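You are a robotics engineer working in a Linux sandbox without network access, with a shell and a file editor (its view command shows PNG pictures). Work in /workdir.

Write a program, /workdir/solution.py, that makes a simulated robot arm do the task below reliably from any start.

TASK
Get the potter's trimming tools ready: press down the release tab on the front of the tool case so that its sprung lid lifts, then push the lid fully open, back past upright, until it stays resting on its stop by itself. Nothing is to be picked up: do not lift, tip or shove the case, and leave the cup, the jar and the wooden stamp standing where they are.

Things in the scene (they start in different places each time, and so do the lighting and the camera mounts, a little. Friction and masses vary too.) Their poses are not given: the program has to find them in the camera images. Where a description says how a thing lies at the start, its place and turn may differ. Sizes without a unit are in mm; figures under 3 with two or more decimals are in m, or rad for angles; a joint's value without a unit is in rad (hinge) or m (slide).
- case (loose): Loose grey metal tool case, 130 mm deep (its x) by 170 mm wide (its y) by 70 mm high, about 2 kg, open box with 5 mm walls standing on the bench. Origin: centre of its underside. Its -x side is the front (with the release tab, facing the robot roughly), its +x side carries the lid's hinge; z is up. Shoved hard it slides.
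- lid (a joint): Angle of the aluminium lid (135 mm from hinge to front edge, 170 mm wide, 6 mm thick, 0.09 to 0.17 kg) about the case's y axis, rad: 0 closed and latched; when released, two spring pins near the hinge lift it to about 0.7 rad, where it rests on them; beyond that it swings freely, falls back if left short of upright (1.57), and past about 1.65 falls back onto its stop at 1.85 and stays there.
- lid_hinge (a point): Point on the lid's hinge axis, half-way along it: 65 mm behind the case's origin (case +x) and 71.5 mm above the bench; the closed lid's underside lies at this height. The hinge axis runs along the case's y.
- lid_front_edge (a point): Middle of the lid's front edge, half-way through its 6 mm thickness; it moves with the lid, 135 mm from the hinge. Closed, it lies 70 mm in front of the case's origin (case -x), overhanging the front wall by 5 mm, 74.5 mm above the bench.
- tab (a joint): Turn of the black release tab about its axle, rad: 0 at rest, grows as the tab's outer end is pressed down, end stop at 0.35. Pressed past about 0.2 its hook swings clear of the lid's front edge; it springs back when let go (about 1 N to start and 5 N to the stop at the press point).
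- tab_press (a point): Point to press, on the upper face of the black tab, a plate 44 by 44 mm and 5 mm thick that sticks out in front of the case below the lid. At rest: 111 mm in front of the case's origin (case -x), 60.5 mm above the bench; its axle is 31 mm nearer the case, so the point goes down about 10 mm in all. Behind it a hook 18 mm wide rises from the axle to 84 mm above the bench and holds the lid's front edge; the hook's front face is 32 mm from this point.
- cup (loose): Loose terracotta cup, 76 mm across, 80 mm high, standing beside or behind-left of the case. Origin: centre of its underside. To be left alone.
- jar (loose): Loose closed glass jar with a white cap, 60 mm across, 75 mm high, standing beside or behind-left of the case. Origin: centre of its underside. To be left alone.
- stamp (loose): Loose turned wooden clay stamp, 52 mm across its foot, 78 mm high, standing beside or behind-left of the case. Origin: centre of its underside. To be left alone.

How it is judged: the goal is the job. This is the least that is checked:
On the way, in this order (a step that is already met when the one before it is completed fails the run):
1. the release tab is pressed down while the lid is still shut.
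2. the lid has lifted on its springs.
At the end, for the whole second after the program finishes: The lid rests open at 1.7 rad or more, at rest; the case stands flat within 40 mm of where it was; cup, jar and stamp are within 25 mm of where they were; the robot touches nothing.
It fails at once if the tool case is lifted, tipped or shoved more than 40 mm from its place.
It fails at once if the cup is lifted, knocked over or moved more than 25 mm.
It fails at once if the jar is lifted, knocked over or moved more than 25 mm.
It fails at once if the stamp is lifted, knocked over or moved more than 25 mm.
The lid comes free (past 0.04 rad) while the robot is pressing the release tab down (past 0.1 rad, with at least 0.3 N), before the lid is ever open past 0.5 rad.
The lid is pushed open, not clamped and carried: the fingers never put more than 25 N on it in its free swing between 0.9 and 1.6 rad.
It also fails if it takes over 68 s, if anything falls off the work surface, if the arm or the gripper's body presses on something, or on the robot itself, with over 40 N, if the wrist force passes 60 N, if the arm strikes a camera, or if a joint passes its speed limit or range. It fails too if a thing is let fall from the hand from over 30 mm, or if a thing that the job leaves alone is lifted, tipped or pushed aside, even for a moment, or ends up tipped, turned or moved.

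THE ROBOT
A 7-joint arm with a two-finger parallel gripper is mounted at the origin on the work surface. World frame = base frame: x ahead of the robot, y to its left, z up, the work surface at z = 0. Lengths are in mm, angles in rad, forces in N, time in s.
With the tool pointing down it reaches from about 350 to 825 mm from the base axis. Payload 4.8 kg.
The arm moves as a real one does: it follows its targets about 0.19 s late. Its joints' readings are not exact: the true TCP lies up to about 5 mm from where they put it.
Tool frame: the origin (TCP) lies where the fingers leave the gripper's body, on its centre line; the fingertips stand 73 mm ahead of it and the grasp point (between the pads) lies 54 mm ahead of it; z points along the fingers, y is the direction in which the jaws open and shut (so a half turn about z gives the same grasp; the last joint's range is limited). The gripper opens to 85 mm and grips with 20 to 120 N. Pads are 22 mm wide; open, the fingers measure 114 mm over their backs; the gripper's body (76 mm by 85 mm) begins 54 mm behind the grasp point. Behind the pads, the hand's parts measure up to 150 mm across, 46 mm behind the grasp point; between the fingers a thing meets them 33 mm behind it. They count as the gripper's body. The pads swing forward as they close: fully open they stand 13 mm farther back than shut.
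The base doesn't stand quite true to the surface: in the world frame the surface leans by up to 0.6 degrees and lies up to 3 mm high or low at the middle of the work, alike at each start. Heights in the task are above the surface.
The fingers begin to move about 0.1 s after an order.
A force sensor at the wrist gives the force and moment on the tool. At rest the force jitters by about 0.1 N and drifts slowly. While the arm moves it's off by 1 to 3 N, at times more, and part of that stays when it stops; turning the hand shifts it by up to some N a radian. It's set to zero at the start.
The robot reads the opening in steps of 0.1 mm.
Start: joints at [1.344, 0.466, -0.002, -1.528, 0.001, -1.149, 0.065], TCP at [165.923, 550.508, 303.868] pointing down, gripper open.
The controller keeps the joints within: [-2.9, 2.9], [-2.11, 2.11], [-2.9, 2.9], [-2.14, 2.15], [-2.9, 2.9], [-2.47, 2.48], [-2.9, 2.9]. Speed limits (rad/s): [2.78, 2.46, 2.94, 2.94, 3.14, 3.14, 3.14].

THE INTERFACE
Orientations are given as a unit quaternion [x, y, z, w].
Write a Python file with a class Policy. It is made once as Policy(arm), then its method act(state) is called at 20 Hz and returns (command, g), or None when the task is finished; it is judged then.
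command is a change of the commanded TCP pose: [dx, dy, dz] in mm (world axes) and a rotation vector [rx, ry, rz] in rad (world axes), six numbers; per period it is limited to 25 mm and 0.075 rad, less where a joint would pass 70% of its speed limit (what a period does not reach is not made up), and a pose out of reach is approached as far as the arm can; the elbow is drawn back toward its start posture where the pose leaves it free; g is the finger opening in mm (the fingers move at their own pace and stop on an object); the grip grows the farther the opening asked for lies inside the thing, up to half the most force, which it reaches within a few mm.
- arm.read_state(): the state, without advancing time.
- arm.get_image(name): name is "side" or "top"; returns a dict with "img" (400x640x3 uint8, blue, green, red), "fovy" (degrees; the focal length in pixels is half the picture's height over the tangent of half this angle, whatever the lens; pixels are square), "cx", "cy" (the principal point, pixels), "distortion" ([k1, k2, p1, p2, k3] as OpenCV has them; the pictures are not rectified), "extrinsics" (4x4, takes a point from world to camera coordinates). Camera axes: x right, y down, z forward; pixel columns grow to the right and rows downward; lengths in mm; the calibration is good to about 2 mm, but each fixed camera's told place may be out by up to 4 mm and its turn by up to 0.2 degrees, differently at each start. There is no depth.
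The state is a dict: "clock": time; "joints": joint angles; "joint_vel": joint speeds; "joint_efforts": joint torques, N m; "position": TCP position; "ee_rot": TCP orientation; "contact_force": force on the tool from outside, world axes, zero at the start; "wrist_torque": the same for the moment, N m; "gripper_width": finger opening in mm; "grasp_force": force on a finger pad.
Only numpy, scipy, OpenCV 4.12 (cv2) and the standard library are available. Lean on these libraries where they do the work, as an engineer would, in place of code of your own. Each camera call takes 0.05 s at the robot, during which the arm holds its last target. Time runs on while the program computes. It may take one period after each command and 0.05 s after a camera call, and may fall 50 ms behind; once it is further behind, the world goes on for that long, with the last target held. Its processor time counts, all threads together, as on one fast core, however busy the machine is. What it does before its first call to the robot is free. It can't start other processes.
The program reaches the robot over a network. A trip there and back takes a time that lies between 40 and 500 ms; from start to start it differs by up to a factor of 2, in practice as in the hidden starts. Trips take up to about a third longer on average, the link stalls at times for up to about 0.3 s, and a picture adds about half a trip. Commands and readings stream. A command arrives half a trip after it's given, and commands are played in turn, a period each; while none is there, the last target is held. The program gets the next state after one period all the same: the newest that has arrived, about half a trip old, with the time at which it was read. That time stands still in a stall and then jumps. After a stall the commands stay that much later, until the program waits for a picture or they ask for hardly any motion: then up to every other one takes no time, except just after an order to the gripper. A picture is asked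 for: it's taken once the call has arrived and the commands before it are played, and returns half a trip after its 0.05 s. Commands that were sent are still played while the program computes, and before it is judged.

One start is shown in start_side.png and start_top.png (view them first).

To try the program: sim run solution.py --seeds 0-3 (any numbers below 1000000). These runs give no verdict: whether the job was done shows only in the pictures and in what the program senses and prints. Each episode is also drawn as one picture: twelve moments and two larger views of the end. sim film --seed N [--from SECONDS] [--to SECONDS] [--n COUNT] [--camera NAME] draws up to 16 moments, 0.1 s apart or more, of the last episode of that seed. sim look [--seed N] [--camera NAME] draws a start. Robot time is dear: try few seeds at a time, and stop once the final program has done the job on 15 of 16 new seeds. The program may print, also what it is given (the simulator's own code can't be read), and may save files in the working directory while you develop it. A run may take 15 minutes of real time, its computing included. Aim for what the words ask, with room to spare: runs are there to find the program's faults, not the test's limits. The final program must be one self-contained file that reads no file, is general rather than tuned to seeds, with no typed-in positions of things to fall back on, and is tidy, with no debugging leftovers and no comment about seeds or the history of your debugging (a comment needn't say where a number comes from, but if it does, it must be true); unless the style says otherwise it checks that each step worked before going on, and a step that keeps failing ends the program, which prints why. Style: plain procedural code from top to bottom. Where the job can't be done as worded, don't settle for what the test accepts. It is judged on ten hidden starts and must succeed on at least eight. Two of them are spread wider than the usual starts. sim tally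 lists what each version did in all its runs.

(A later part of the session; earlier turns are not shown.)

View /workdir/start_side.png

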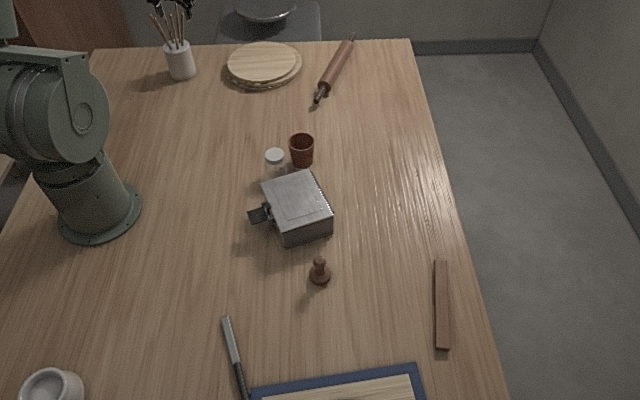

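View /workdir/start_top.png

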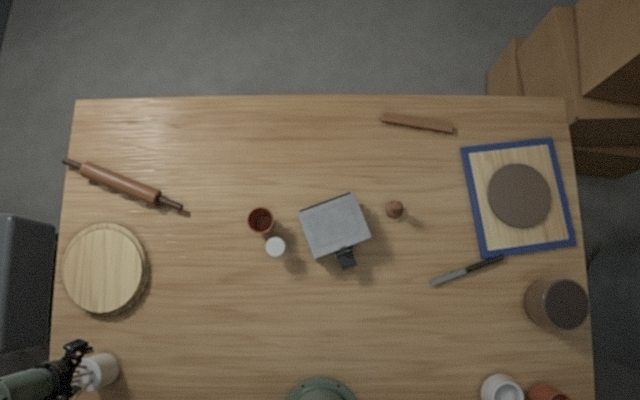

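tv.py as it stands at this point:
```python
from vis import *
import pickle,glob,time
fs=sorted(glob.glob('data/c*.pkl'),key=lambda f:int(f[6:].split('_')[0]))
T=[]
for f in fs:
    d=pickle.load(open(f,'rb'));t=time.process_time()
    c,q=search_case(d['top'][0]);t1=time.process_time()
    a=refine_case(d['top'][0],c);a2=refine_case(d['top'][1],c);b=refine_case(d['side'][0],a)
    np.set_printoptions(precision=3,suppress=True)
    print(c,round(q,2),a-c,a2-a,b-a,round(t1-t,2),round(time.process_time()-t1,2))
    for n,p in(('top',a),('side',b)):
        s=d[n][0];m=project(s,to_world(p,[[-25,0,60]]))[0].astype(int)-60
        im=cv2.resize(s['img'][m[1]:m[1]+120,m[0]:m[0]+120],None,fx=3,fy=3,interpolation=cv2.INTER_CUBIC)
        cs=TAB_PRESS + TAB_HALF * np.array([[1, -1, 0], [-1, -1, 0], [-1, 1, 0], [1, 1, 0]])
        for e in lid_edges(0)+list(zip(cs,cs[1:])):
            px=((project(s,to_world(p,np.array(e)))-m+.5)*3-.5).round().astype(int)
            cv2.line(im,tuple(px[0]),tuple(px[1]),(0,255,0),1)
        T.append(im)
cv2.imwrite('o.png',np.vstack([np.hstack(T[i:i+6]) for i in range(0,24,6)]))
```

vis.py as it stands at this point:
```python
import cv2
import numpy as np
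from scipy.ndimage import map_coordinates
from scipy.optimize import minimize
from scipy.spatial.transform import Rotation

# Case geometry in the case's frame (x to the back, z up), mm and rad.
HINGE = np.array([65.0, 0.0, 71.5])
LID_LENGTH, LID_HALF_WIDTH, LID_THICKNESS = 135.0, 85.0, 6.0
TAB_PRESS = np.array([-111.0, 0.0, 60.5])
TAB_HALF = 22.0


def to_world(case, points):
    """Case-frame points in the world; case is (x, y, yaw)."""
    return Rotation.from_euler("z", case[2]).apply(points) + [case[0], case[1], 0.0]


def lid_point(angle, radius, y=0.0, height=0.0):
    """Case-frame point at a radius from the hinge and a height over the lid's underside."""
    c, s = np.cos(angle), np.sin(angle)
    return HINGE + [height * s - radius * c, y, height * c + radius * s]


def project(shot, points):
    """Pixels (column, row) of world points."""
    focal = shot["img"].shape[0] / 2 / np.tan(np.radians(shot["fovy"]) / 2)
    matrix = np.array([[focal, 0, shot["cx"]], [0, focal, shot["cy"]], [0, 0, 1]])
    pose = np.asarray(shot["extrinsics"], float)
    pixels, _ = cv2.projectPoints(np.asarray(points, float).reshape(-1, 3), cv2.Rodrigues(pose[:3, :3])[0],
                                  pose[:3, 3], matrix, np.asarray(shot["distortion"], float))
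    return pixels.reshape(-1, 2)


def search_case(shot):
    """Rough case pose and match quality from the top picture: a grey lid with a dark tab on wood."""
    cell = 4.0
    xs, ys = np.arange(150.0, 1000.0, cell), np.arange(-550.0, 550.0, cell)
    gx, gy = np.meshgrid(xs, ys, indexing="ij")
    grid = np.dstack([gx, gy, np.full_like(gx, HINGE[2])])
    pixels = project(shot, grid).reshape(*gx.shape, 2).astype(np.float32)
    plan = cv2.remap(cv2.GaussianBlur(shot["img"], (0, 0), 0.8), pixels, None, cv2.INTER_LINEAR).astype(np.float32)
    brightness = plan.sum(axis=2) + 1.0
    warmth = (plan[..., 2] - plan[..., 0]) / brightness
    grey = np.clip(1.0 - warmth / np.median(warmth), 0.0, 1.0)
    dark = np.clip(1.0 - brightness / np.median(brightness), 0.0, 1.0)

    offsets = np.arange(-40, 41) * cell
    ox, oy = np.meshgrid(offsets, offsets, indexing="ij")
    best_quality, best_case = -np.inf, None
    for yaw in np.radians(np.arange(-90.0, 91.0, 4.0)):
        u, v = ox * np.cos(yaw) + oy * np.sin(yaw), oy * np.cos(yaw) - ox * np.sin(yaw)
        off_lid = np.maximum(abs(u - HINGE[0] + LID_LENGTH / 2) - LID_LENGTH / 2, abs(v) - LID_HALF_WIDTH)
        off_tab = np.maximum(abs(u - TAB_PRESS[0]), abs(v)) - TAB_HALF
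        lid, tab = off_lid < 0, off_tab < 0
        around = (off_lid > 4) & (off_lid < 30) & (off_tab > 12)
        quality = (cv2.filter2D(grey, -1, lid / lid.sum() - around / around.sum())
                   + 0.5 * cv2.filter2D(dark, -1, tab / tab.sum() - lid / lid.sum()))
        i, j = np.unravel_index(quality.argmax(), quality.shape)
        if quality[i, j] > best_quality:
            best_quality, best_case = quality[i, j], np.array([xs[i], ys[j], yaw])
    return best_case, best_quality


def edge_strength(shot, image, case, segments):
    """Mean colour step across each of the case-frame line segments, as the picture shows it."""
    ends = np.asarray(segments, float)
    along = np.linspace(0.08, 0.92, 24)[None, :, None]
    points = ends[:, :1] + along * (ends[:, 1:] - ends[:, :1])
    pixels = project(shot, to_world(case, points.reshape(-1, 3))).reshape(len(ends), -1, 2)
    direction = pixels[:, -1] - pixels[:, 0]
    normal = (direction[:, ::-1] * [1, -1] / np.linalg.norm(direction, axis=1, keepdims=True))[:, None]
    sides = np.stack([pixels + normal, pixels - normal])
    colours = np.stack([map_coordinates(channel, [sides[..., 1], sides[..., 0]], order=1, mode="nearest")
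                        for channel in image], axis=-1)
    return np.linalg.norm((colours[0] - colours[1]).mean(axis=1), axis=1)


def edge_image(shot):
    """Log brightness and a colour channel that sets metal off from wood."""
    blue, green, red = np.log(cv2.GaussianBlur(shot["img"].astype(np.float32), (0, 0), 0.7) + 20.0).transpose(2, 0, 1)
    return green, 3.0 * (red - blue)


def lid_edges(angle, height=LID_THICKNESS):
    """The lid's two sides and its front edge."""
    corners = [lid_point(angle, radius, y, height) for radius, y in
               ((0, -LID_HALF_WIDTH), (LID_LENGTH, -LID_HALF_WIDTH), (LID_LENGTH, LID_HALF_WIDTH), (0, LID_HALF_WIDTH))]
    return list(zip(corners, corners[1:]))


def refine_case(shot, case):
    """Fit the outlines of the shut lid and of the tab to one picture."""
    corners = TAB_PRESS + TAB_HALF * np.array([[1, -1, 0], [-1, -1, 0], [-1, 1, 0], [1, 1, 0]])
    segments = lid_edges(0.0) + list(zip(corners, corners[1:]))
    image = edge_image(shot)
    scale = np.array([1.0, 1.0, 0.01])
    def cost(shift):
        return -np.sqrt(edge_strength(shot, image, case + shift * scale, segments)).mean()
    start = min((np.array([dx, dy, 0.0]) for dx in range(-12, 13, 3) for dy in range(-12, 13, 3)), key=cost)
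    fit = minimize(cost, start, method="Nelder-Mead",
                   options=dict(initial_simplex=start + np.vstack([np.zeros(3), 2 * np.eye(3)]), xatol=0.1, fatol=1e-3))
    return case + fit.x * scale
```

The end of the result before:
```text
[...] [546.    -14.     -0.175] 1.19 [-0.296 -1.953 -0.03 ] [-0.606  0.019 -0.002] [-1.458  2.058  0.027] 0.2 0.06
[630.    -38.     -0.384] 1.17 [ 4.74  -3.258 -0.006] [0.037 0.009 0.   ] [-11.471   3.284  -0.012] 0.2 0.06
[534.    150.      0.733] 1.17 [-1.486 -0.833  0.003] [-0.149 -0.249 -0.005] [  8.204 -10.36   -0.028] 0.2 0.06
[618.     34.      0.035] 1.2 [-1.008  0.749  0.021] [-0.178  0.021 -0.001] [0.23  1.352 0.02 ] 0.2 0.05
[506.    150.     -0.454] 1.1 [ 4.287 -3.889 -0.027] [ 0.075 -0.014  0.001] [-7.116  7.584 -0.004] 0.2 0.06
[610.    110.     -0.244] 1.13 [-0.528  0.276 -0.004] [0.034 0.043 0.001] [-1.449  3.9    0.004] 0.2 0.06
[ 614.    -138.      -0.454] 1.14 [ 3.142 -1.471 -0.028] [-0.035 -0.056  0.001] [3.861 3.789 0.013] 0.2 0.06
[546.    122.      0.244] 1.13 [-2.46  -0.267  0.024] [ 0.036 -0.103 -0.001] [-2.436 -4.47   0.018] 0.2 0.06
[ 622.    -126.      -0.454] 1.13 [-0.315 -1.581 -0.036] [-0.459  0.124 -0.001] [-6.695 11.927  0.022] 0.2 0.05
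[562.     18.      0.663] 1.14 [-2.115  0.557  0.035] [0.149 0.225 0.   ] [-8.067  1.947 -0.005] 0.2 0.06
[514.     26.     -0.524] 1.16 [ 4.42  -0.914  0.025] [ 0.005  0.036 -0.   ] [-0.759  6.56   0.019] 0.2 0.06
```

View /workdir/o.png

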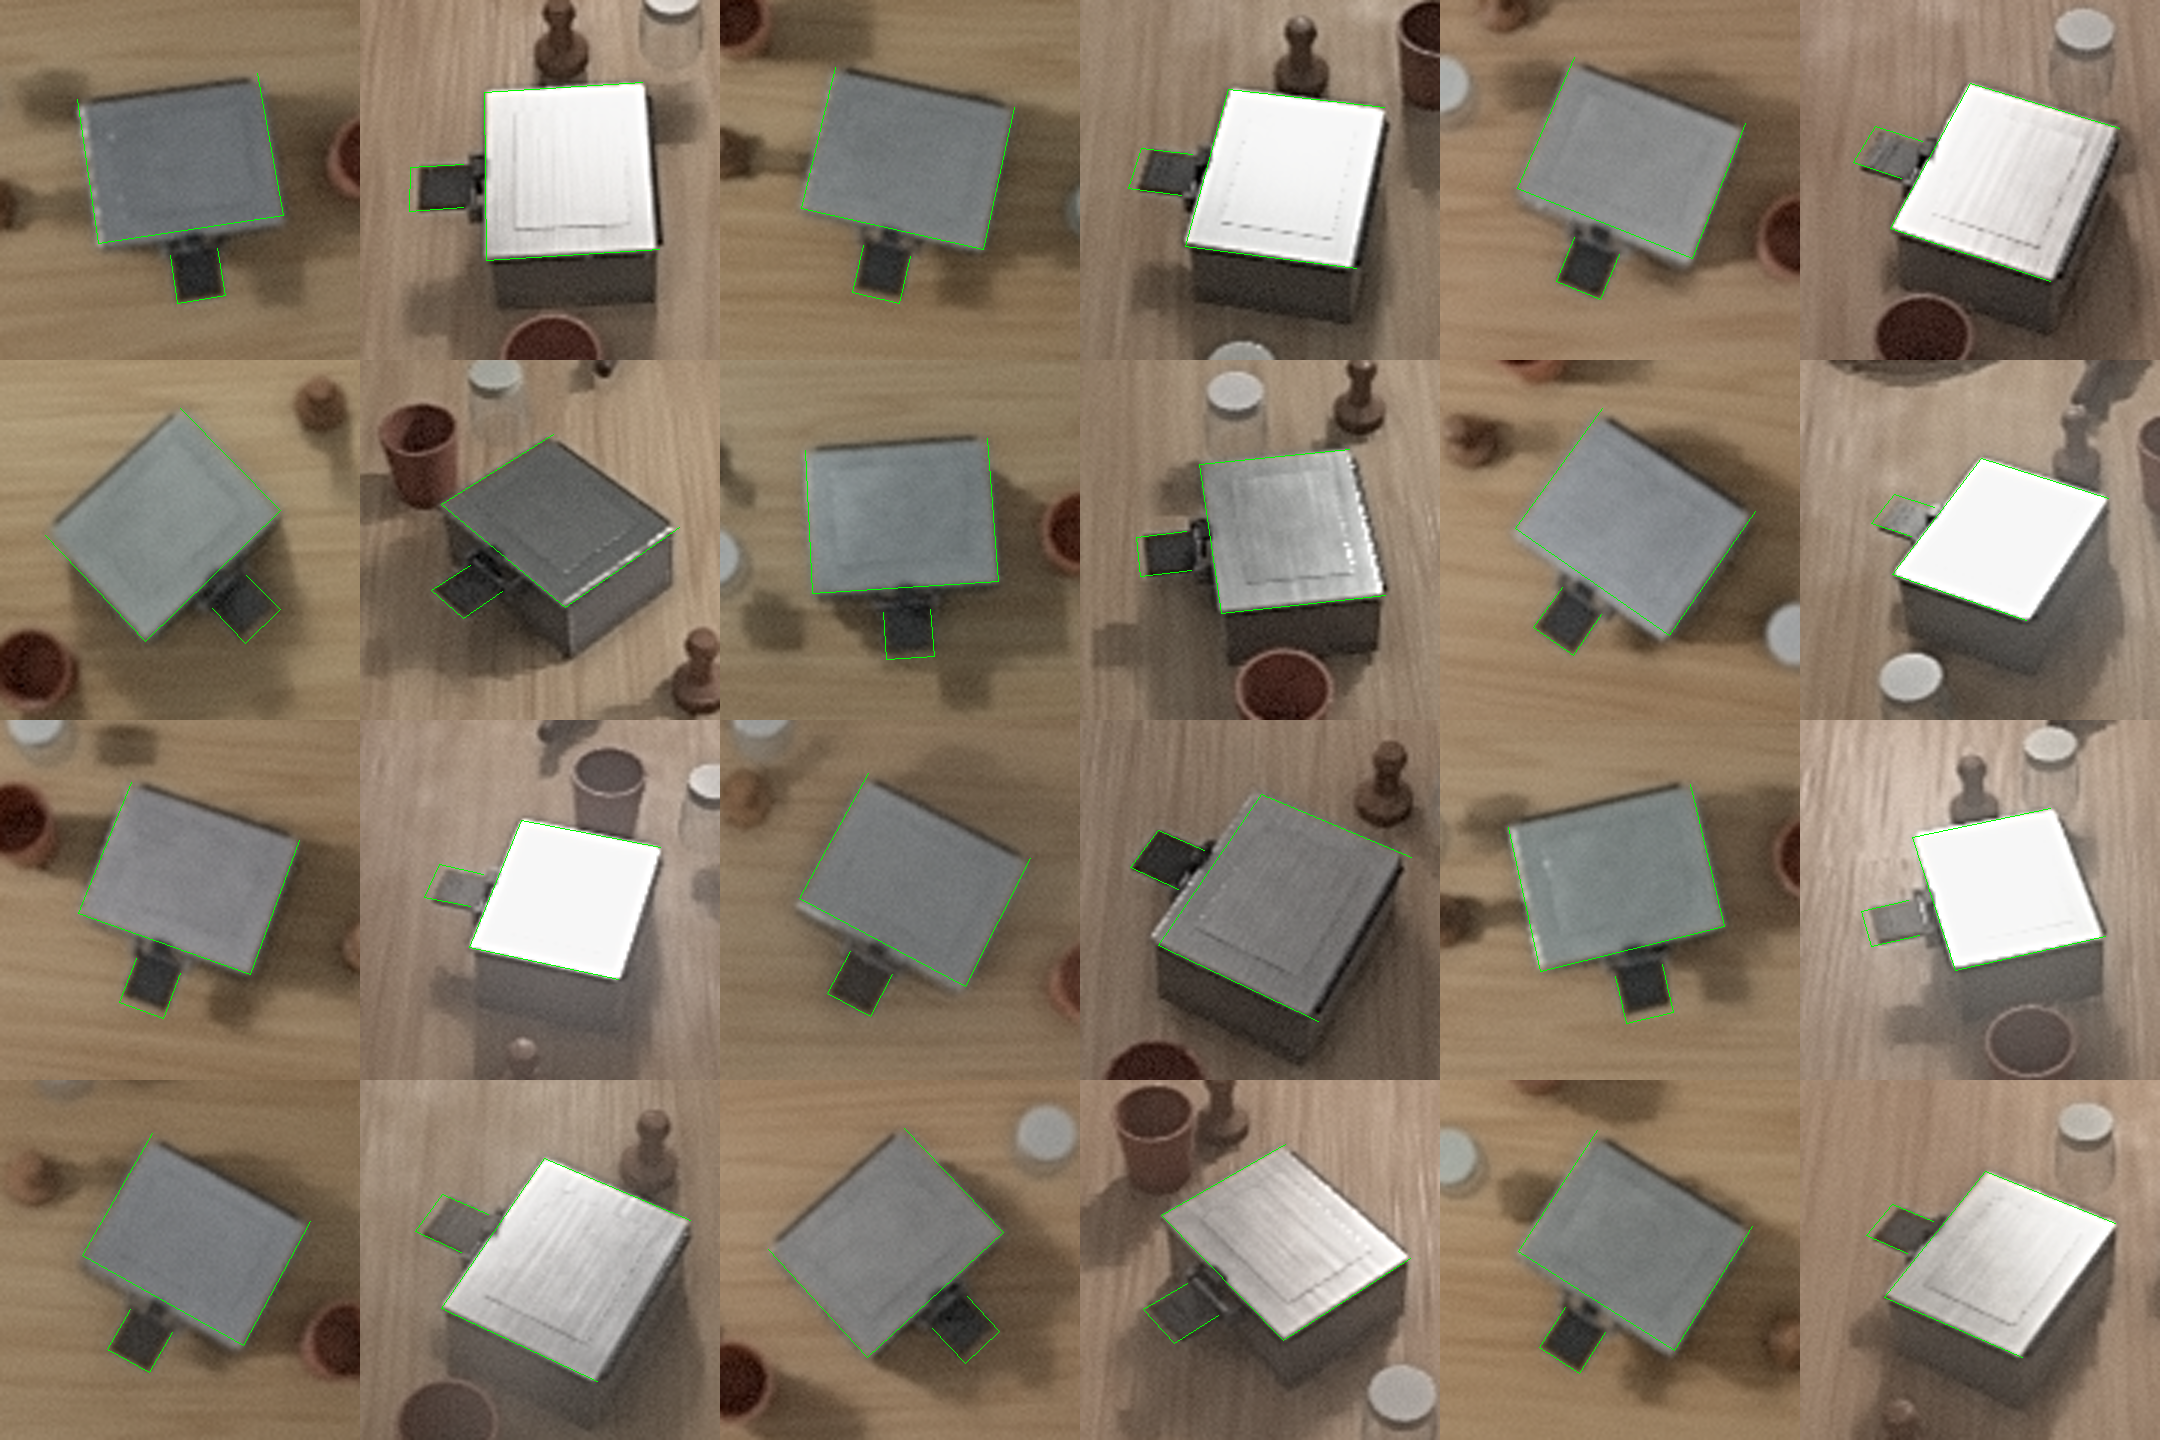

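```bash
cd /workdir; python3 - <<'E'
s=open('vis.py').read()
s=s.replace('''    segments = lid_edges(0.0) + list(zip(corners, corners[1:]))
''','''    segments = list(zip(corners, corners[1:])) + lid_edges(0.0)
    segments.append((segments[-1][1], segments[-3][0]))
    pose = np.asarray(shot["extrinsics"], float)
    eye = -pose[:3, :3].T @ pose[:3, 3]
    feet = CASE_HALF * np.array([[1, -1, 0], [-1, -1, 0], [-1, 1, 0], [1, 1, 0], [1, -1, 0]])
    for a, b in zip(feet, feet[1:]):
        middle, centre = to_world(case, [(a + b) / 2, np.zeros(3)])
        if (eye - middle) @ (middle - centre) > 0.15 * eye[2] * np.linalg.norm(middle - centre):
            segments.append((a, b))
''').replace('TAB_HALF = 22.0','TAB_HALF = 22.0\nCASE_HALF = np.array([65.0, 85.0, 0.0])')
open('vis.py','w').write(s)
E
python3 tv.py
cat > mot.py <<'E'


# The hand, shut.
TIP_AHEAD = 73.0
PAD_HALF = 11.0
PERIOD = 0.05
LOG=[];SHOTS=[]

def hand_rotation(case, tilt):
    return Rotation.from_euler("ZY", [case[2], -tilt]) * Rotation.from_euler("x", np.pi)

def tcp_for(case, corner, tilt):
    rotation = hand_rotation(case, tilt)
    return to_world(case, corner) - rotation.apply([PAD_HALF, 0, TIP_AHEAD]), rotation

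def move(r, position, rotation, speed=200.0):
    shift = position - r.position
    turn = (rotation * r.rotation.inv()).as_rotvec()
    n = int(np.ceil(1.5*max(np.linalg.norm(shift) / speed, np.linalg.norm(turn) / 0.7) / PERIOD))+1
    t = np.linspace(0, 1, n + 1)
    for share in np.diff(3*t*t-2*t**3):
        yield np.r_[shift * share, turn * share]
    r.position, r.rotation = position, rotation

def hold(n):
    for _ in range(n): yield np.zeros(6)

def snap(r,tag,names=('side','top')):
    SHOTS.append((tag,r.state['clock'],{n:r.arm.get_image(n) for n in names}))

def job(r):
    top, side = r.arm.get_image("top"), r.arm.get_image("side")
    c,q=search_case(top); a=refine_case(top,c); b=refine_case(side,a); case=(a+b)/2
    SHOTS.append(('init',0,dict(top=top,side=side,a=a,b=b)))
    print(a,b)
    yield from move(r, r.position+[0,0,30], r.rotation)
    r.opening=0.
    p,R=tcp_for(case,TAB_PRESS+[0,0,170],0)
    yield from move(r,p,R,300)
    yield from move(r,*tcp_for(case,TAB_PRESS+[0,0,14],0),150)
    yield from hold(20)
    print('err',r.state['position']-r.position)
    snap(r,'hover')
    yield from hold(10)
    f0=r.state['contact_force'][2]
    for k in range(14):
        yield from move(r,r.position-[0,0,2],R,20)
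        yield from hold(14)
        f=r.state['contact_force'][2]-f0
        print(round(r.state['clock'],2),round(r.position[2]-73,1),round(r.state['position'][2]-73,2),round(f,2))
        if f>1: snap(r,'step')
        if f>4.2: break
    yield from move(r,*tcp_for(case,TAB_PRESS+[0,0,45],0),80)
    yield from hold(10)
    snap(r,'released')
    if input_ok(r):
        T=np.radians(30)
        yield from move(r,*tcp_for(case,lid_point(.3,150),T),80)
        yield from move(r,*tcp_for(case,lid_point(.35,113),T),80)
        for ang in np.linspace(.35,1.75,70)[1:]:
            p,R=tcp_for(case,lid_point(ang,113),T)
            yield np.r_[p-r.position,0,0,0]
            r.position=p
        yield from hold(15)
        snap(r,'pushed')
        yield from move(r,*tcp_for(case,np.array([-120,0,260.]),T),150)
        yield from hold(10)
        snap(r,'end')
    import pickle,time
    pickle.dump((LOG,SHOTS),open('/workdir/runs/r%d.pkl'%(time.time_ns()//1000000),'wb'))

def input_ok(r): return True
from types import SimpleNamespace
class Policy:
    def __init__(self, arm):
        st=arm.read_state()
        self.r=SimpleNamespace(arm=arm,state=st,position=np.array(st['position']),rotation=Rotation.from_quat(st['ee_rot']),opening=85.)
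        self.steps=job(self.r)
    def act(self,state):
        self.r.state=state
        LOG.append((state,self.r.position.copy()))
        c=next(self.steps,None)
        return None if c is None else (c,self.r.opening)
E
mkdir -p runs; cat vis.py mot.py > exp.py; sim run exp.py --seeds 3,5
```

```text
[538.    -66.      0.035] 1.14 [-2.431  0.35  -0.003] [-0.011  0.044 -0.   ] [-1.565  2.244  0.012] 0.22 0.06
[546.    -14.     -0.175] 1.19 [-2.042 -1.646 -0.03 ] [-0.05   0.005  0.   ] [0.241 1.523 0.023] 0.21 0.06
[630.    -38.     -0.384] 1.17 [ 0.88  -1.526 -0.004] [-0.157  0.102  0.001] [-7.403  1.353 -0.012] 0.21 0.06
[534.    150.      0.733] 1.17 [-1.54  -1.069  0.001] [-0.074 -0.058 -0.004] [  7.266 -10.157  -0.022] 0.21 0.06
[618.     34.      0.035] 1.2 [2.286 0.98  0.022] [0.09  0.063 0.001] [-3.093  1.471  0.022] 0.21 0.06
[506.    150.     -0.454] 1.1 [-0.481 -1.567 -0.025] [ 0.005  0.002 -0.001] [-1.21   4.757 -0.005] 0.21 0.06
[610.    110.     -0.244] 1.13 [-1.173  0.639 -0.001] [-0.061 -0.     0.001] [ 0.101  3.169 -0.001] 0.2 0.06
[ 614.    -138.      -0.454] 1.14 [ 0.421 -0.066 -0.026] [ 1.225 -0.524  0.001] [-0.456  5.509  0.006] 0.2 0.07
[546.    122.      0.244] 1.13 [-2.682 -0.523  0.021] [ 0.047 -0.058 -0.   ] [-1.561 -4.603  0.013] 0.2 0.06
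[ 622.    -126.      -0.454] 1.13 [-1.339 -0.949 -0.034] [-0.219 -0.006 -0.002] [-5.96  11.242  0.019] 0.21 0.07
[562.     18.      0.663] 1.14 [-2.171  0.424  0.034] [0.081 0.204 0.   ] [-8.828  1.611  0.004] 0.21 0.06
[514.     26.     -0.524] 1.16 [-0.392  1.624  0.025] [ 0.081 -0.015 -0.   ] [4.    3.664 0.014] 0.21 0.06
seed 3: ran (38.08 s, 0.28 s of it while the program computed)
  peaks (forces smoothed over 0.04 s; joint_speed as a share of its limit): {'wrist_N': 5.78, 'joint_speed': 0.68}
  printed:
    [ 5.43958054e+02 -1.56463314e+01 -2.04830751e-01] [ 5.44208459e+02 -1.41722518e+01 -1.82132931e-01]
    err [0.27217925 0.51496315 0.96072623]
    9.07 72.5 72.7 -0.09
    10.03 70.5 71.2 0.1
    10.97 68.5 68.76 -0.18
    11.93 66.5 67.22 -0.33
    12.88 64.5 64.82 -0.32
    13.82 62.5 62.9 0.06
    14.78 60.5 61.0 0.57
    15.71 58.5 59.01 1.32
    17.27 56.5 57.18 1.97
    18.87 54.5 55.08 2.96
    20.41 52.5 53.1 3.44
    22.02 50.5 51.07 3.89
    23.62 48.5 49.05 5.06
seed 5: ran (40.22 s, 0.27 s of it while the program computed)
  peaks (forces smoothed over 0.04 s; joint_speed as a share of its limit): {'wrist_N': 9.31, 'joint_speed': 0.52}
  printed:
    [6.20286472e+02 3.49795759e+01 5.72977125e-02] [6.17126752e+02 3.64521306e+01 7.72163075e-02]
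    err [-0.23508479  0.41303808 -0.1998161 ]
    9.28 72.5 73.44 0.56
    10.3 70.5 71.74 0.03
    11.26 68.5 69.82 0.35
    12.21 66.5 67.23 0.35
    13.15 64.5 64.98 0.31
    14.1 62.5 63.06 0.51
    15.06 60.5 61.03 1.57
    16.76 58.5 59.74 2.05
    18.5 56.5 56.85 2.76
    20.17 54.5 55.3 3.15
    21.86 52.5 52.88 4.1
    23.52 50.5 51.37 4.05
    25.2 48.5 49.17 8.86
seed 3 drawn, picture: /workdir/pics/film_14_3.png
seed 5 drawn, picture: /workdir/pics/film_14_5.png
2 run
```

View /workdir/pics/film_14_3.png

```bash
cd /workdir; cat > v2.py <<'E'
from vis import *
import pickle,glob
T=[]
for f in sorted(glob.glob('runs/*.pkl')):
    L,S=pickle.load(open(f,'rb'));a=S[0][2]['a']
    print(f)
    for s,p in L[::5]:
        if s['clock']>8: print('%.2f'%s['clock'],(s['position']).round(1),(s['position']-p).round(1),s['contact_force'].round(1),s['gripper_width'])
    for n in('side','top'):
        R=[]
        for tag,t,d in S[-9:]:
            s=d[n];m=project(s,to_world(a,[[-10,0,130]]))[0].astype(int)-80
            im=cv2.resize(s['img'][m[1]:m[1]+160,m[0]:m[0]+160],None,fx=1.5,fy=1.5,interpolation=cv2.INTER_CUBIC)
            cv2.putText(im,'%s %.1f'%(tag,t),(3,14),0,.5,(0,255,255));R.append(im)
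        T.append(np.hstack(R))
cv2.imwrite('o.png',np.vstack(T))
E
python3 v2.py
```

View /workdir/o.png

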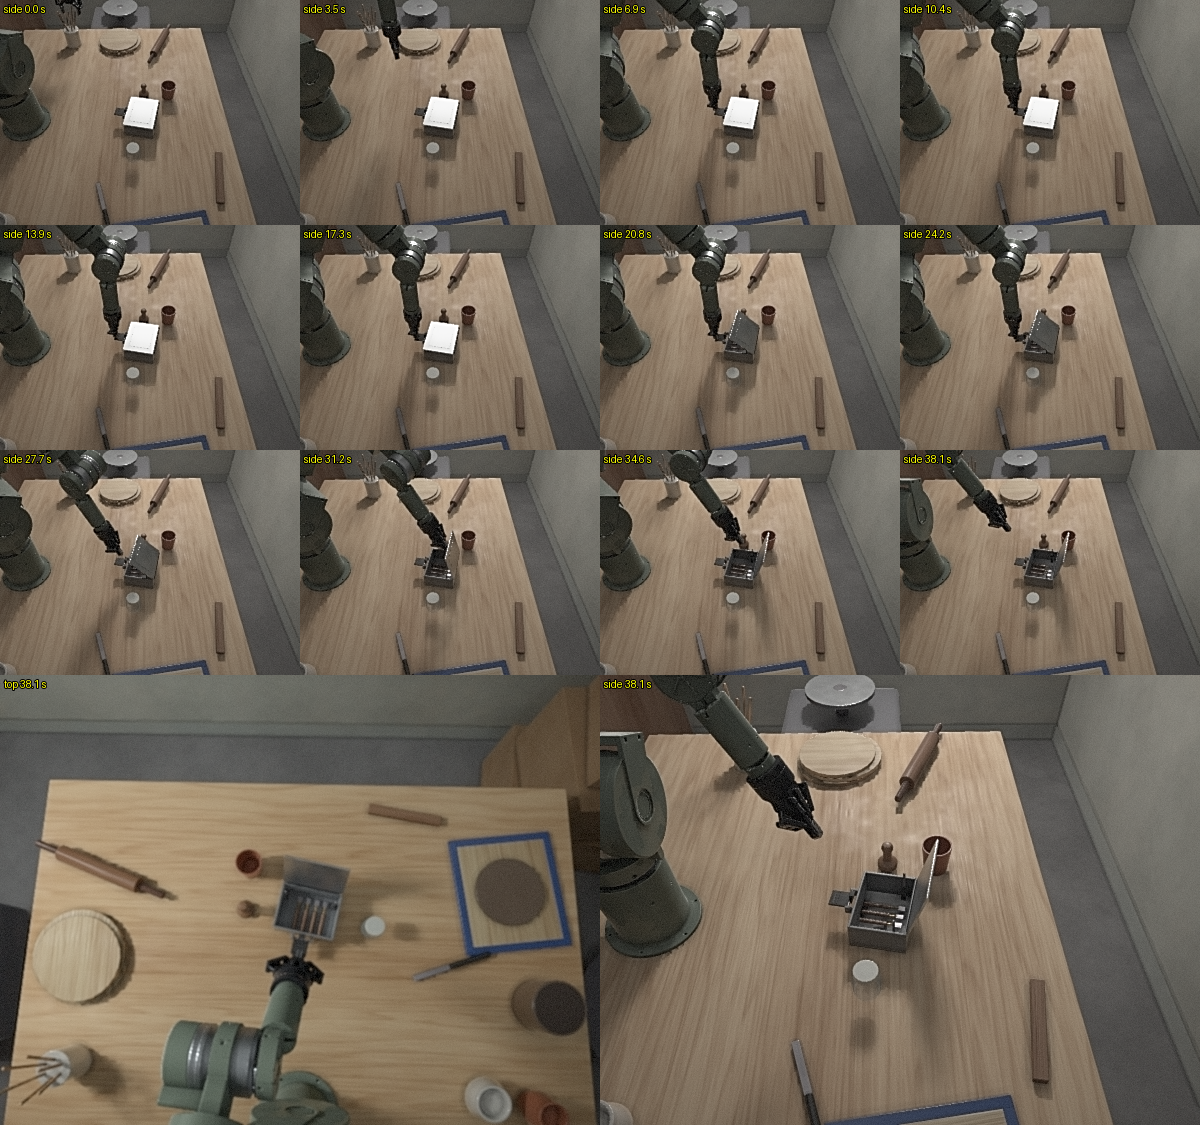

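```text
runs/r1799221117653.pkl
8.05 [497.1  27.8 148.1] [0.1 0.3 0.6] [ 1.7 -0.7 -0.3] 0.0
8.30 [497.3  28.  148.2] [0.3 0.5 0.7] [ 1.7 -0.6 -0.1] 0.0
8.56 [496.9  27.7 148.1] [-0.1  0.2  0.6] [ 2.2 -0.3 -0.3] 0.0
8.80 [497.   27.8 148.2] [0.1 0.3 2.7] [ 2.1 -0.5 -0. ] 0.0
9.03 [497.3  27.9 147.3] [0.4 0.4 1.8] [ 1.8 -0.7 -0.1] 0.0
9.28 [497.2  27.8 146.4] [0.2 0.3 0.9] [ 2.  -0.6  0.3] 0.0
9.53 [497.   27.8 145.8] [-0.   0.3  0.3] [ 1.9 -0.8  0.2] 0.0
9.79 [497.   27.8 145.8] [-0.   0.3  2.3] [ 2.2 -0.7  0.3] 0.0
10.03 [497.4  27.9 145.4] [0.4 0.4 1.9] [ 2.  -0.7  0.2] 0.0
10.30 [497.3  27.9 144.7] [0.3 0.4 1.2] [ 2.1 -0.7 -0.2] 0.0
10.55 [497.2  27.8 144.3] [0.2 0.3 0.8] [ 2.1 -0.5 -0.1] 0.0
10.81 [497.1  27.8 143.8] [0.1 0.3 2.3] [ 2.2 -0.5  0. ] 0.0
11.06 [497.4  27.9 143.1] [0.4 0.4 1.6] [ 2.1 -0.7  0.2] 0.0
11.30 [497.4  27.9 142.8] [0.4 0.4 1.3] [ 2.  -0.5  0.1] 0.0
11.56 [497.2  27.9 142.4] [0.2 0.3 2.9] [ 2.1 -0.6  0. ] 0.0
11.77 [497.3  27.9 142.1] [0.3 0.3 2.6] [ 1.7 -0.6  0. ] 0.0
12.06 [497.4  27.9 141. ] [0.4 0.4 1.5] [ 2.  -0.4 -0.1] 0.0
12.28 [497.1  27.8 140.1] [0.1 0.3 0.6] [ 2.1 -0.7 -0. ] 0.0
12.56 [497.   27.8 139.8] [0.  0.3 2.3] [ 1.8 -0.6 -0.1] 0.0
12.81 [497.3  27.9 139.1] [0.3 0.4 1.6] [ 1.8 -0.6  0.3] 0.0
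13.03 [497.   27.8 138.1] [0.1 0.3 0.6] [ 1.9 -0.8  0.1] 0.0
13.29 [497.   27.8 137.9] [0.  0.3 0.4] [ 1.9 -0.7  0. ] 0.0
13.53 [497.   27.8 137.7] [0.  0.3 2.2] [ 1.9 -0.9 -0.1] 0.0
13.78 [497.4  27.9 137.2] [0.4 0.4 1.7] [ 2.  -0.8  0.1] 0.0
14.05 [497.1  27.8 136.1] [0.1 0.3 0.6] [ 2.  -0.9  0.1] 0.0
14.25 [497.   27.8 136. ] [0.1 0.3 0.5] [ 2.1 -0.9  0.2] 0.0
14.55 [497.2  27.9 135.8] [0.2 0.3 2.3] [ 1.8 -0.8  0.4] 0.0
14.78 [497.2  27.9 134.5] [0.2 0.3 1. ] [ 2.5 -0.8  0.8] 0.0
15.06 [497.2  27.8 134. ] [0.2 0.3 0.5] [ 1.7 -0.5  1.3] 0.0
16.07 [496.5  27.7 133.7] [-0.5  0.2  0.2] [ 2.5 -0.6  1.2] 0.0
16.35 [497.2  27.8 133.7] [0.2 0.3 2.2] [ 0.9 -1.2  1.4] 0.0
16.60 [497.9  28.  133.5] [0.9 0.5 2. ] [ 1.4 -0.   1.1] -0.0
17.60 [496.9  27.7 131.9] [-0.1  0.2  0.4] [ 2.8 -0.4  1.5] -0.0
17.85 [496.9  27.7 131.9] [-0.1  0.2  2.4] [ 2.8 -0.4  1.6] -0.0
18.08 [497.1  27.7 131.7] [0.1 0.2 2.2] [ 0.3 -0.8  1.7] -0.0
18.35 [497.1  27.7 130. ] [0.1 0.2 0.5] [3.3 0.2 2.6] -0.0
19.31 [496.9  28.  129.8] [-0.1  0.5  0.3] [ 2.  -2.5  2.4] 0.0
19.56 [496.9  28.  129.8] [-0.1  0.5  2.3] [ 2.  -2.6  2.4] 0.0
19.82 [497.4  27.9 129.7] [0.4 0.4 2.2] [-0.6 -0.4  2.4] -0.0
20.07 [497.6  27.9 128.5] [0.6 0.4 1. ] [ 0.8 -0.7  2.7] -0.0
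21.07 [496.9  27.9 127.9] [-0.1  0.4  0.4] [ 2.3 -1.1  3. ] -0.0
21.32 [496.9  27.9 127.9] [-0.1  0.4  2.4] [ 2.3 -1.4  2.8] -0.0
21.57 [497.   27.8 126.3] [0.  0.3 0.8] [3.3 0.5 3.7] -0.0
21.76 [497.   27.7 125.9] [0.  0.2 0.4] [3.9 0.8 3.8] -0.0
22.78 [497.   27.7 125.9] [0.  0.2 0.4] [3.5 1.  3.7] -0.0
23.02 [497.   27.7 125.9] [0.  0.2 2.4] [3.6 1.  3.7] -0.0
23.30 [497.3  27.7 125.3] [0.3 0.2 1.8] [-2.1  1.2  2.9] -0.0
23.52 [497.4  27.7 124.4] [0.5 0.1 0.9] [0.2 2.2 3.8] -0.0
24.49 [497.2  27.5 124.1] [0.2 0.  0.6] [2.9 1.4 4.3] -0.0
24.75 [497.4  27.7 123.8] [0.4 0.2 2.3] [ 0.2 -1.3  3.6] -0.0
24.97 [497.6  28.  122.3] [0.6 0.5 0.8] [ 3.8 -3.8  7. ] 0.0
25.97 [497.6  27.7 122.2] [0.6 0.2 0.7] [ 3.6 -0.1  8.8] -0.0
26.23 [497.6  27.7 122.2] [0.6 0.2 0.7] [ 3.6 -0.1  8.8] -0.0
26.48 [497.5  27.7 122.4] [0.5 0.2 0.9] [ 4.8 -0.2  5. ] -0.0
26.72 [492.5  28.  132.3] [-4.5  0.5 10.8] [ 2.3 -1.4  0.5] 0.0
26.93 [495.1  27.5 152.8] [-1.9 -0.  31.3] [ 1.9 -0.8  0.7] 0.0
27.23 [497.   28.1 171.6] [ 0.   0.6 -6.9] [ 1.8 -0.2  0.4] 0.0
27.42 [497.1  28.  177.4] [ 0.1  0.5 -1.1] [ 1.9 -0.9 -0.1] 0.0
28.50 [497.1  27.7 179.5] [0.1 0.2 1. ] [ 1.9 -0.6  0. ] 0.0
28.73 [497.2  27.7 179.7] [0.2 0.2 1.2] [ 1.7 -0.7 -0.1] 0.0
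28.98 [501.1  27.5 180.2] [4.1 0.  1.7] [ 1.4 -1.1 -0.6] 0.0
29.24 [501.   27.6 179.6] [4.  0.  1.1] [1.2 0.2 0.1] 0.0
29.49 [499.4  29.1 179.3] [2.4 1.6 0.8] [ 0.4 -0.4  0.5] 0.0
29.74 [497.4  30.5 179.2] [2.7 3.1 5.6] [-0.8 -0.6 -0.1] 0.0
29.98 [497.4  31.2 177.7] [2.8 3.8 4.1] [ 0.4 -1.   0.3] 0.0
30.22 [500.4  30.3 175.1] [5.7 2.9 1.6] [-0.8 -0.2  0.4] 0.0
30.49 [520.9  29.4 169. ] [-12.5  -0.6  -3.2] [ 0.2 -0.8  0.3] 0.0
30.74 [530.6  29.  168. ] [ -7.7  -1.2 -14.6] [ 0.5 -0.4 -0.1] 0.0
30.98 [535.3  27.7 177.4] [ -8.9  -3.  -15. ] [ 0.1 -1.1  0.4] 0.0
31.25 [541.6  31.2 189.4] [ -9.4   0.  -12.1] [-0.3 -1.2  0.3] 0.0
31.49 [547.4  31.3 197.3] [-11.4  -0.4 -12.7] [ 0.3 -0.9 -0.8] 0.0
31.73 [554.1  31.7 205.4] [-13.2  -0.6 -12.2] [ 0.2 -0.9 -0.9] 0.0
32.00 [563.2  32.3 214.6] [-13.5  -0.6  -9.7] [ 0.5 -0.9 -0.2] 0.0
32.23 [571.5  32.9 221.1] [-15.1  -0.7  -8.9] [ 0.4  0.2 -0.6] 0.0
32.44 [579.3  33.8 226.6] [-17.7  -0.5  -8. ] [-0.  -0.2 -0.1] 0.0
32.74 [591.3  34.7 233.3] [-16.5  -0.3  -4.9] [-0.4 -0.9 -0.4] 0.0
32.99 [602.1  34.8 237.1] [-16.9  -0.9  -3.5] [-0.4 -0.1  0.4] 0.0
33.25 [613.6  35.6 240.2] [-16.8  -0.9  -1.8] [ 0.1 -0.4  0.8] 0.0
33.48 [624.1  36.4 242. ] [-17.8  -0.9  -0.2] [-0.3 -1.2  0.4] 0.0
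33.74 [635.8  37.2 242.8] [-17.4  -0.8   1.7] [ 0.3 -1.1  0.6] 0.0
33.94 [645.   37.8 242.6] [-12.8  -0.5   2.2] [-0.  -1.3  0.5] 0.0
34.25 [657.1  38.6 240.6] [-0.6  0.2  0.2] [ 0.6 -0.5  0.6] 0.0
34.46 [658.3  38.9 239.5] [ 0.5  0.5 -1. ] [ 0.1 -0.9  0. ] 0.0
35.51 [657.9  38.7 241.5] [0.2 0.4 1.1] [ 0.2 -0.8  0.2] 0.0
35.77 [657.4  38.7 240.7] [-0.4  0.4  0.3] [-0.1 -0.5  0.1] 0.0
36.00 [649.1  36.8 242. ] [-8.6 -1.6  1.6] [ 0.2 -1.  -0.1] 0.0
36.26 [629.7  37.  252.3] [-28.1  -1.4  11.9] [ 0.5 -0.5  0.3] 0.0
36.51 [601.5  35.  262.8] [-56.2  -3.3  22.4] [ 0.2 -0.8  0.4] 0.0
36.74 [571.4  33.  274.3] [-86.3  -5.4  33.8] [-0.5 -1.  -0.1] 0.0
37.02 [536.8  30.5 289. ] [-120.9   -7.9   48.6] [ 0.3 -1.1  0.8] 0.0
37.19 [514.1  28.9 297.1] [-143.7   -9.4   56.7] [-0.2 -1.   1. ] 0.0
37.46 [484.   27.  308.7] [-173.8  -11.3   68.3] [-0.4 -1.3  0.8] 0.0
37.76 [470.3  26.3 312.2] [17.2  1.7 -5.6] [-0.  -0.6  0.8] 0.0
37.98 [457.6  24.5 315.6] [ 4.6 -0.  -2.1] [ 0.6 -0.4  0.9] 0.0
runs/r1799221117849.pkl
8.18 [424.4   8.6 147.9] [0.  0.  0.4] [ 0.1 -1.1 -0.3] 0.0
8.41 [424.4   8.6 147.9] [0.  0.  2.4] [ 0.2 -1.2 -0.2] 0.0
8.66 [424.9   9.1 146.7] [0.5 0.5 1.2] [ 0.2 -0.8 -0.4] 0.0
8.90 [423.9   8.7 145.7] [-0.4  0.2  0.2] [-0.  -1.  -0.4] 0.0
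9.16 [424.    8.7 145.7] [-0.4  0.2  0.2] [ 0.  -0.9 -0.4] 0.0
9.41 [424.    8.7 145.7] [-0.4  0.2  2.2] [-0.  -0.8 -0.4] 0.0
9.66 [425.1   9.2 145.4] [0.7 0.6 1.9] [ 0.  -1.1 -0.2] 0.0
9.93 [424.8   8.9 144.3] [0.5 0.4 0.8] [ 0.1 -1.2 -0.2] 0.0
10.18 [424.8   8.9 144.2] [0.5 0.4 0.7] [ 0.  -1.1 -0.1] 0.0
10.41 [424.9   8.9 144.2] [0.6 0.3 2.7] [ 0.1 -1.1 -0.2] 0.0
10.67 [424.1   8.8 142. ] [-0.3  0.3  0.5] [-0.  -1.2 -0.6] 0.0
10.93 [424.1   8.8 141.8] [-0.3  0.2  0.3] [-0.  -1.2 -0.4] 0.0
11.16 [424.1   8.8 141.8] [-0.3  0.2  0.3] [ 0.1 -1.2 -0.4] 0.0
11.42 [424.4   8.8 141.8] [0.  0.2 2.3] [ 0.1 -1.3 -0.3] 0.0
11.67 [425.1   9.1 140.9] [0.8 0.6 1.4] [-0.  -1.1 -0.6] 0.0
11.93 [424.9   9.  140.2] [0.5 0.4 0.7] [-0.1 -1.2 -0.6] 0.0
12.18 [424.9   9.  140.2] [0.5 0.4 0.7] [-0.  -1.2 -0.4] 0.0
12.43 [424.3   8.7 139.2] [-0.1  0.2  1.7] [ 0.  -1.5 -0.4] 0.0
12.67 [424.2   8.8 137.8] [-0.2  0.3  0.3] [-0.  -1.1 -0.5] 0.0
12.92 [424.2   8.8 137.8] [-0.1  0.3  0.3] [ 0.1 -1.  -0.5] 0.0
13.17 [424.2   8.8 137.8] [-0.1  0.3  2.3] [-0.1 -1.1 -0.5] 0.0
13.43 [425.3   9.  137.6] [0.9 0.4 2.1] [-0.  -1.1 -0.3] 0.0
13.68 [424.9   9.  136.3] [0.5 0.4 0.8] [ 0.2 -1.1 -0.5] 0.0
13.93 [424.    8.8 135.9] [-0.4  0.3  0.4] [-0.  -1.1 -0.3] 0.0
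14.18 [424.    8.8 135.9] [-0.4  0.3  2.4] [-0.1 -1.2 -0.2] 0.0
14.43 [424.7   8.8 134.7] [0.4 0.3 1.2] [ 0.2 -1.5 -0.3] 0.0
14.65 [424.6   8.9 134. ] [0.3 0.3 0.5] [ 0.3 -0.9  0.3] 0.0
14.93 [424.6   8.9 134. ] [0.3 0.3 0.5] [ 0.2 -0.8  0.3] 0.0
15.16 [424.6   8.9 134. ] [0.3 0.3 2.5] [ 0.2 -0.8  0.4] 0.0
15.41 [424.4   8.9 133.5] [0.1 0.3 2. ] [-0.2 -1.9  0.7] 0.0
15.67 [424.4   8.8 132.1] [-0.   0.2  0.6] [ 1.6 -0.5  1.3] 0.0
16.57 [424.3   8.8 132. ] [-0.1  0.2  0.5] [ 1.6 -0.6  1.2] -0.0
16.81 [424.7   9.1 131.8] [0.4 0.6 2.3] [-1.4 -2.1  0.9] 0.0
17.06 [425.    9.1 130.4] [0.6 0.6 0.9] [0.1 0.4 1.8] -0.0
17.27 [425.    9.1 130.2] [0.6 0.5 0.7] [0.6 0.5 1.8] -0.0
18.17 [424.1   9.  129.9] [-0.3  0.4  0.4] [ 2.1 -0.7  1.9] -0.0
18.43 [424.6   8.3 129.7] [ 0.3 -0.2  2.2] [-1.8  0.3  2. ] -0.0
18.67 [424.7   8.6 128.3] [0.4 0.  0.8] [-0.4 -3.2  2.3] 0.0
19.52 [424.1   8.8 127.9] [-0.3  0.2  0.4] [ 1.  -3.5  2.7] 0.0
19.78 [424.1   8.8 127.9] [-0.3  0.2  2.4] [ 1.  -3.5  2.6] 0.0
20.01 [424.6   9.5 127.4] [0.2 0.9 1.9] [-1.8 -3.4  2.8] 0.0
20.28 [424.7   9.3 126.1] [0.4 0.7 0.6] [0.8 0.4 3.1] -0.0
21.19 [423.9   9.  125.8] [-0.5  0.4  0.3] [ 2.1 -0.   3.4] -0.0
21.47 [423.9   9.  125.8] [-0.5  0.4  2.3] [ 2.  -0.1  3.4] -0.0
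21.70 [424.3   8.4 125. ] [-0.  -0.2  1.5] [-2.4  1.8  3.2] -0.0
21.95 [424.4   8.5 124.1] [ 0.1 -0.   0.6] [-0.8 -1.8  3.8] -0.0
22.83 [424.5   8.7 124. ] [0.1 0.2 0.5] [-0.7 -4.4  3.9] 0.0
23.08 [424.6   9.  123.9] [0.2 0.4 2.4] [-1.3 -3.5  3.7] 0.0
23.33 [424.5   8.9 122.7] [0.2 0.4 1.2] [ 3.1 -2.1  4.9] -0.0
23.58 [424.3   8.8 122. ] [-0.   0.3  0.5] [ 2.6 -0.9  4.8] -0.0
24.41 [424.3   8.8 122. ] [-0.   0.3  0.5] [ 2.6 -0.7  4.9] -0.0
24.63 [424.3   8.8 122. ] [-0.   0.3  0.5] [ 2.5 -0.8  4.8] -0.0
24.91 [419.2   8.5 129.2] [-5.2 -0.1  7.7] [ 0.9 -0.3  0.8] -0.0
25.16 [423.7   9.1 151.9] [-0.7  0.5 30.4] [ 0.4 -0.9 -0.8] 0.0
25.41 [424.3   9.2 167.9] [ -0.    0.6 -10.6] [ 0.  -0.6 -0.4] 0.0
25.66 [424.8   9.  177.8] [ 0.4  0.5 -0.7] [ 0.3 -1.2  0.1] 0.0
26.53 [424.8   9.7 179.4] [0.5 1.1 0.9] [ 0.2 -1.  -0.5] 0.0
26.80 [425.    9.2 179.6] [0.6 0.6 1.1] [ 0.3 -1.1 -0.6] 0.0
27.00 [429.4   9.3 179.6] [5.  0.8 1.1] [ 0.9 -1.4 -0.4] 0.0
27.27 [428.6   8.6 179.7] [4.2 0.1 1.2] [-0.8 -0.5 -0.4] 0.0
27.53 [426.6  12.7 181.4] [2.3 4.2 2.9] [-0.1 -1.2 -0.9] 0.0
27.77 [423.8  13.3 175.7] [1.7 4.3 2.2] [-0.7 -1.9  0.2] 0.0
28.05 [424.8   7.7 176.3] [ 2.7 -1.3  2.8] [-0.3 -1.2  0.1] 0.0
28.29 [426.4   8.5 173. ] [ 4.3 -0.5 -0.5] [-0.9 -1.  -0.1] 0.0
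28.54 [445.8   3.7 171.6] [-12.7   1.9   3.6] [ 0.4 -1.1 -0.4] 0.0
28.78 [456.7   2.1 168.1] [ -6.2   1.1 -10.4] [ 0.  -1.6  0.6] 0.0
29.04 [461.8   0.7 176.6] [ -6.5   0.8 -12. ] [ 0.1 -1.4  0.2] 0.0
29.29 [466.6   1.1 185.8] [ -8.1   2.4 -12.2] [-0.4 -1.2  0.3] 0.0
29.53 [ 4.725e+02 -4.000e-01  1.953e+02] [ -9.5   2.3 -11.4] [-0.5 -1.3  0.1] 0.0
29.79 [479.8  -1.9 204.7] [-10.4   2.4 -10. ] [-0.4 -0.6 -0.9] 0.0
30.04 [487.6  -3.4 212.7] [-11.4   2.6  -9. ] [ 0.1 -1.  -0. ] 0.0
30.29 [496.2  -2.9 219.9] [-12.3   5.   -7.9] [-1.  -1.6 -0.8] 0.0
30.50 [503.6  -8.3 225.4] [-15.    1.6  -7.5] [-0.8 -1.  -0.9] 0.0
30.78 [514.9  -9.2 231.5] [-14.2   2.8  -5.4] [-0.1 -1.2  0.1] 0.0
31.04 [524.9 -10.  235.9] [-15.1   4.1  -3.9] [-0.3 -1.1  0.4] 0.0
31.30 [536.7 -12.9 239.3] [-14.4   3.4  -2.3] [-0.  -0.7 -0. ] 0.0
31.56 [548.3 -15.3 241.8] [-14.    3.2  -0.4] [-0.2 -0.9 -0.2] 0.0
31.79 [558.8 -17.4 242.7] [-14.7   3.2   1. ] [-0.5 -1.3 -0.1] 0.0
32.04 [570.1 -19.7 242.4] [-12.4   2.8   2. ] [-0.5 -1.5  0.1] 0.0
32.28 [580.5 -21.7 241.2] [-2.   0.7  0.8] [ 0.3 -1.   0. ] 0.0
32.56 [586.5 -20.9 244. ] [4.  1.5 3.6] [ 0.1 -1.6 -0. ] 0.0
33.43 [582.6 -22.1 241.4] [0.1 0.4 1. ] [ 0.1 -1.1  0. ] 0.0
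33.69 [582.2 -22.1 240.7] [-0.3  0.3  0.3] [ 0.3 -0.5 -0.3] 0.0
33.94 [573.8 -23.6 242.9] [-8.6 -1.1  2.5] [-0.  -1.2 -0.4] 0.0
34.16 [561.5 -16.6 249.2] [-21.    5.8   8.8] [ 0.4 -1.5 -0.5] 0.0
34.44 [531.9 -11.7 260.5] [-50.6  10.7  20.1] [-0.3 -1.7  0.5] 0.0
34.67 [503.7  -6.  272.5] [-78.8  16.5  32. ] [ 0.1 -0.8 -0.2] 0.0
34.93 [471.5   0.5 285.9] [-111.    22.9   45.5] [ 0.6 -1.3  0.9] 0.0
35.17 [441.4   6.3 297. ] [-141.    28.8   56.6] [-0.7 -2.2  0.1] 0.0
35.44 [411.3  11.6 309.6] [-171.2   34.    69.2] [-0.2 -0.3 -0.3] 0.0
35.69 [391.7  15.2 316.3] [10.6 -1.8 -1.4] [ 0.7 -0.8  0.7] 0.0
35.94 [382.7  17.1 318.6] [1.6 0.1 0.9] [-0.3 -0.8  0.6] 0.0
```

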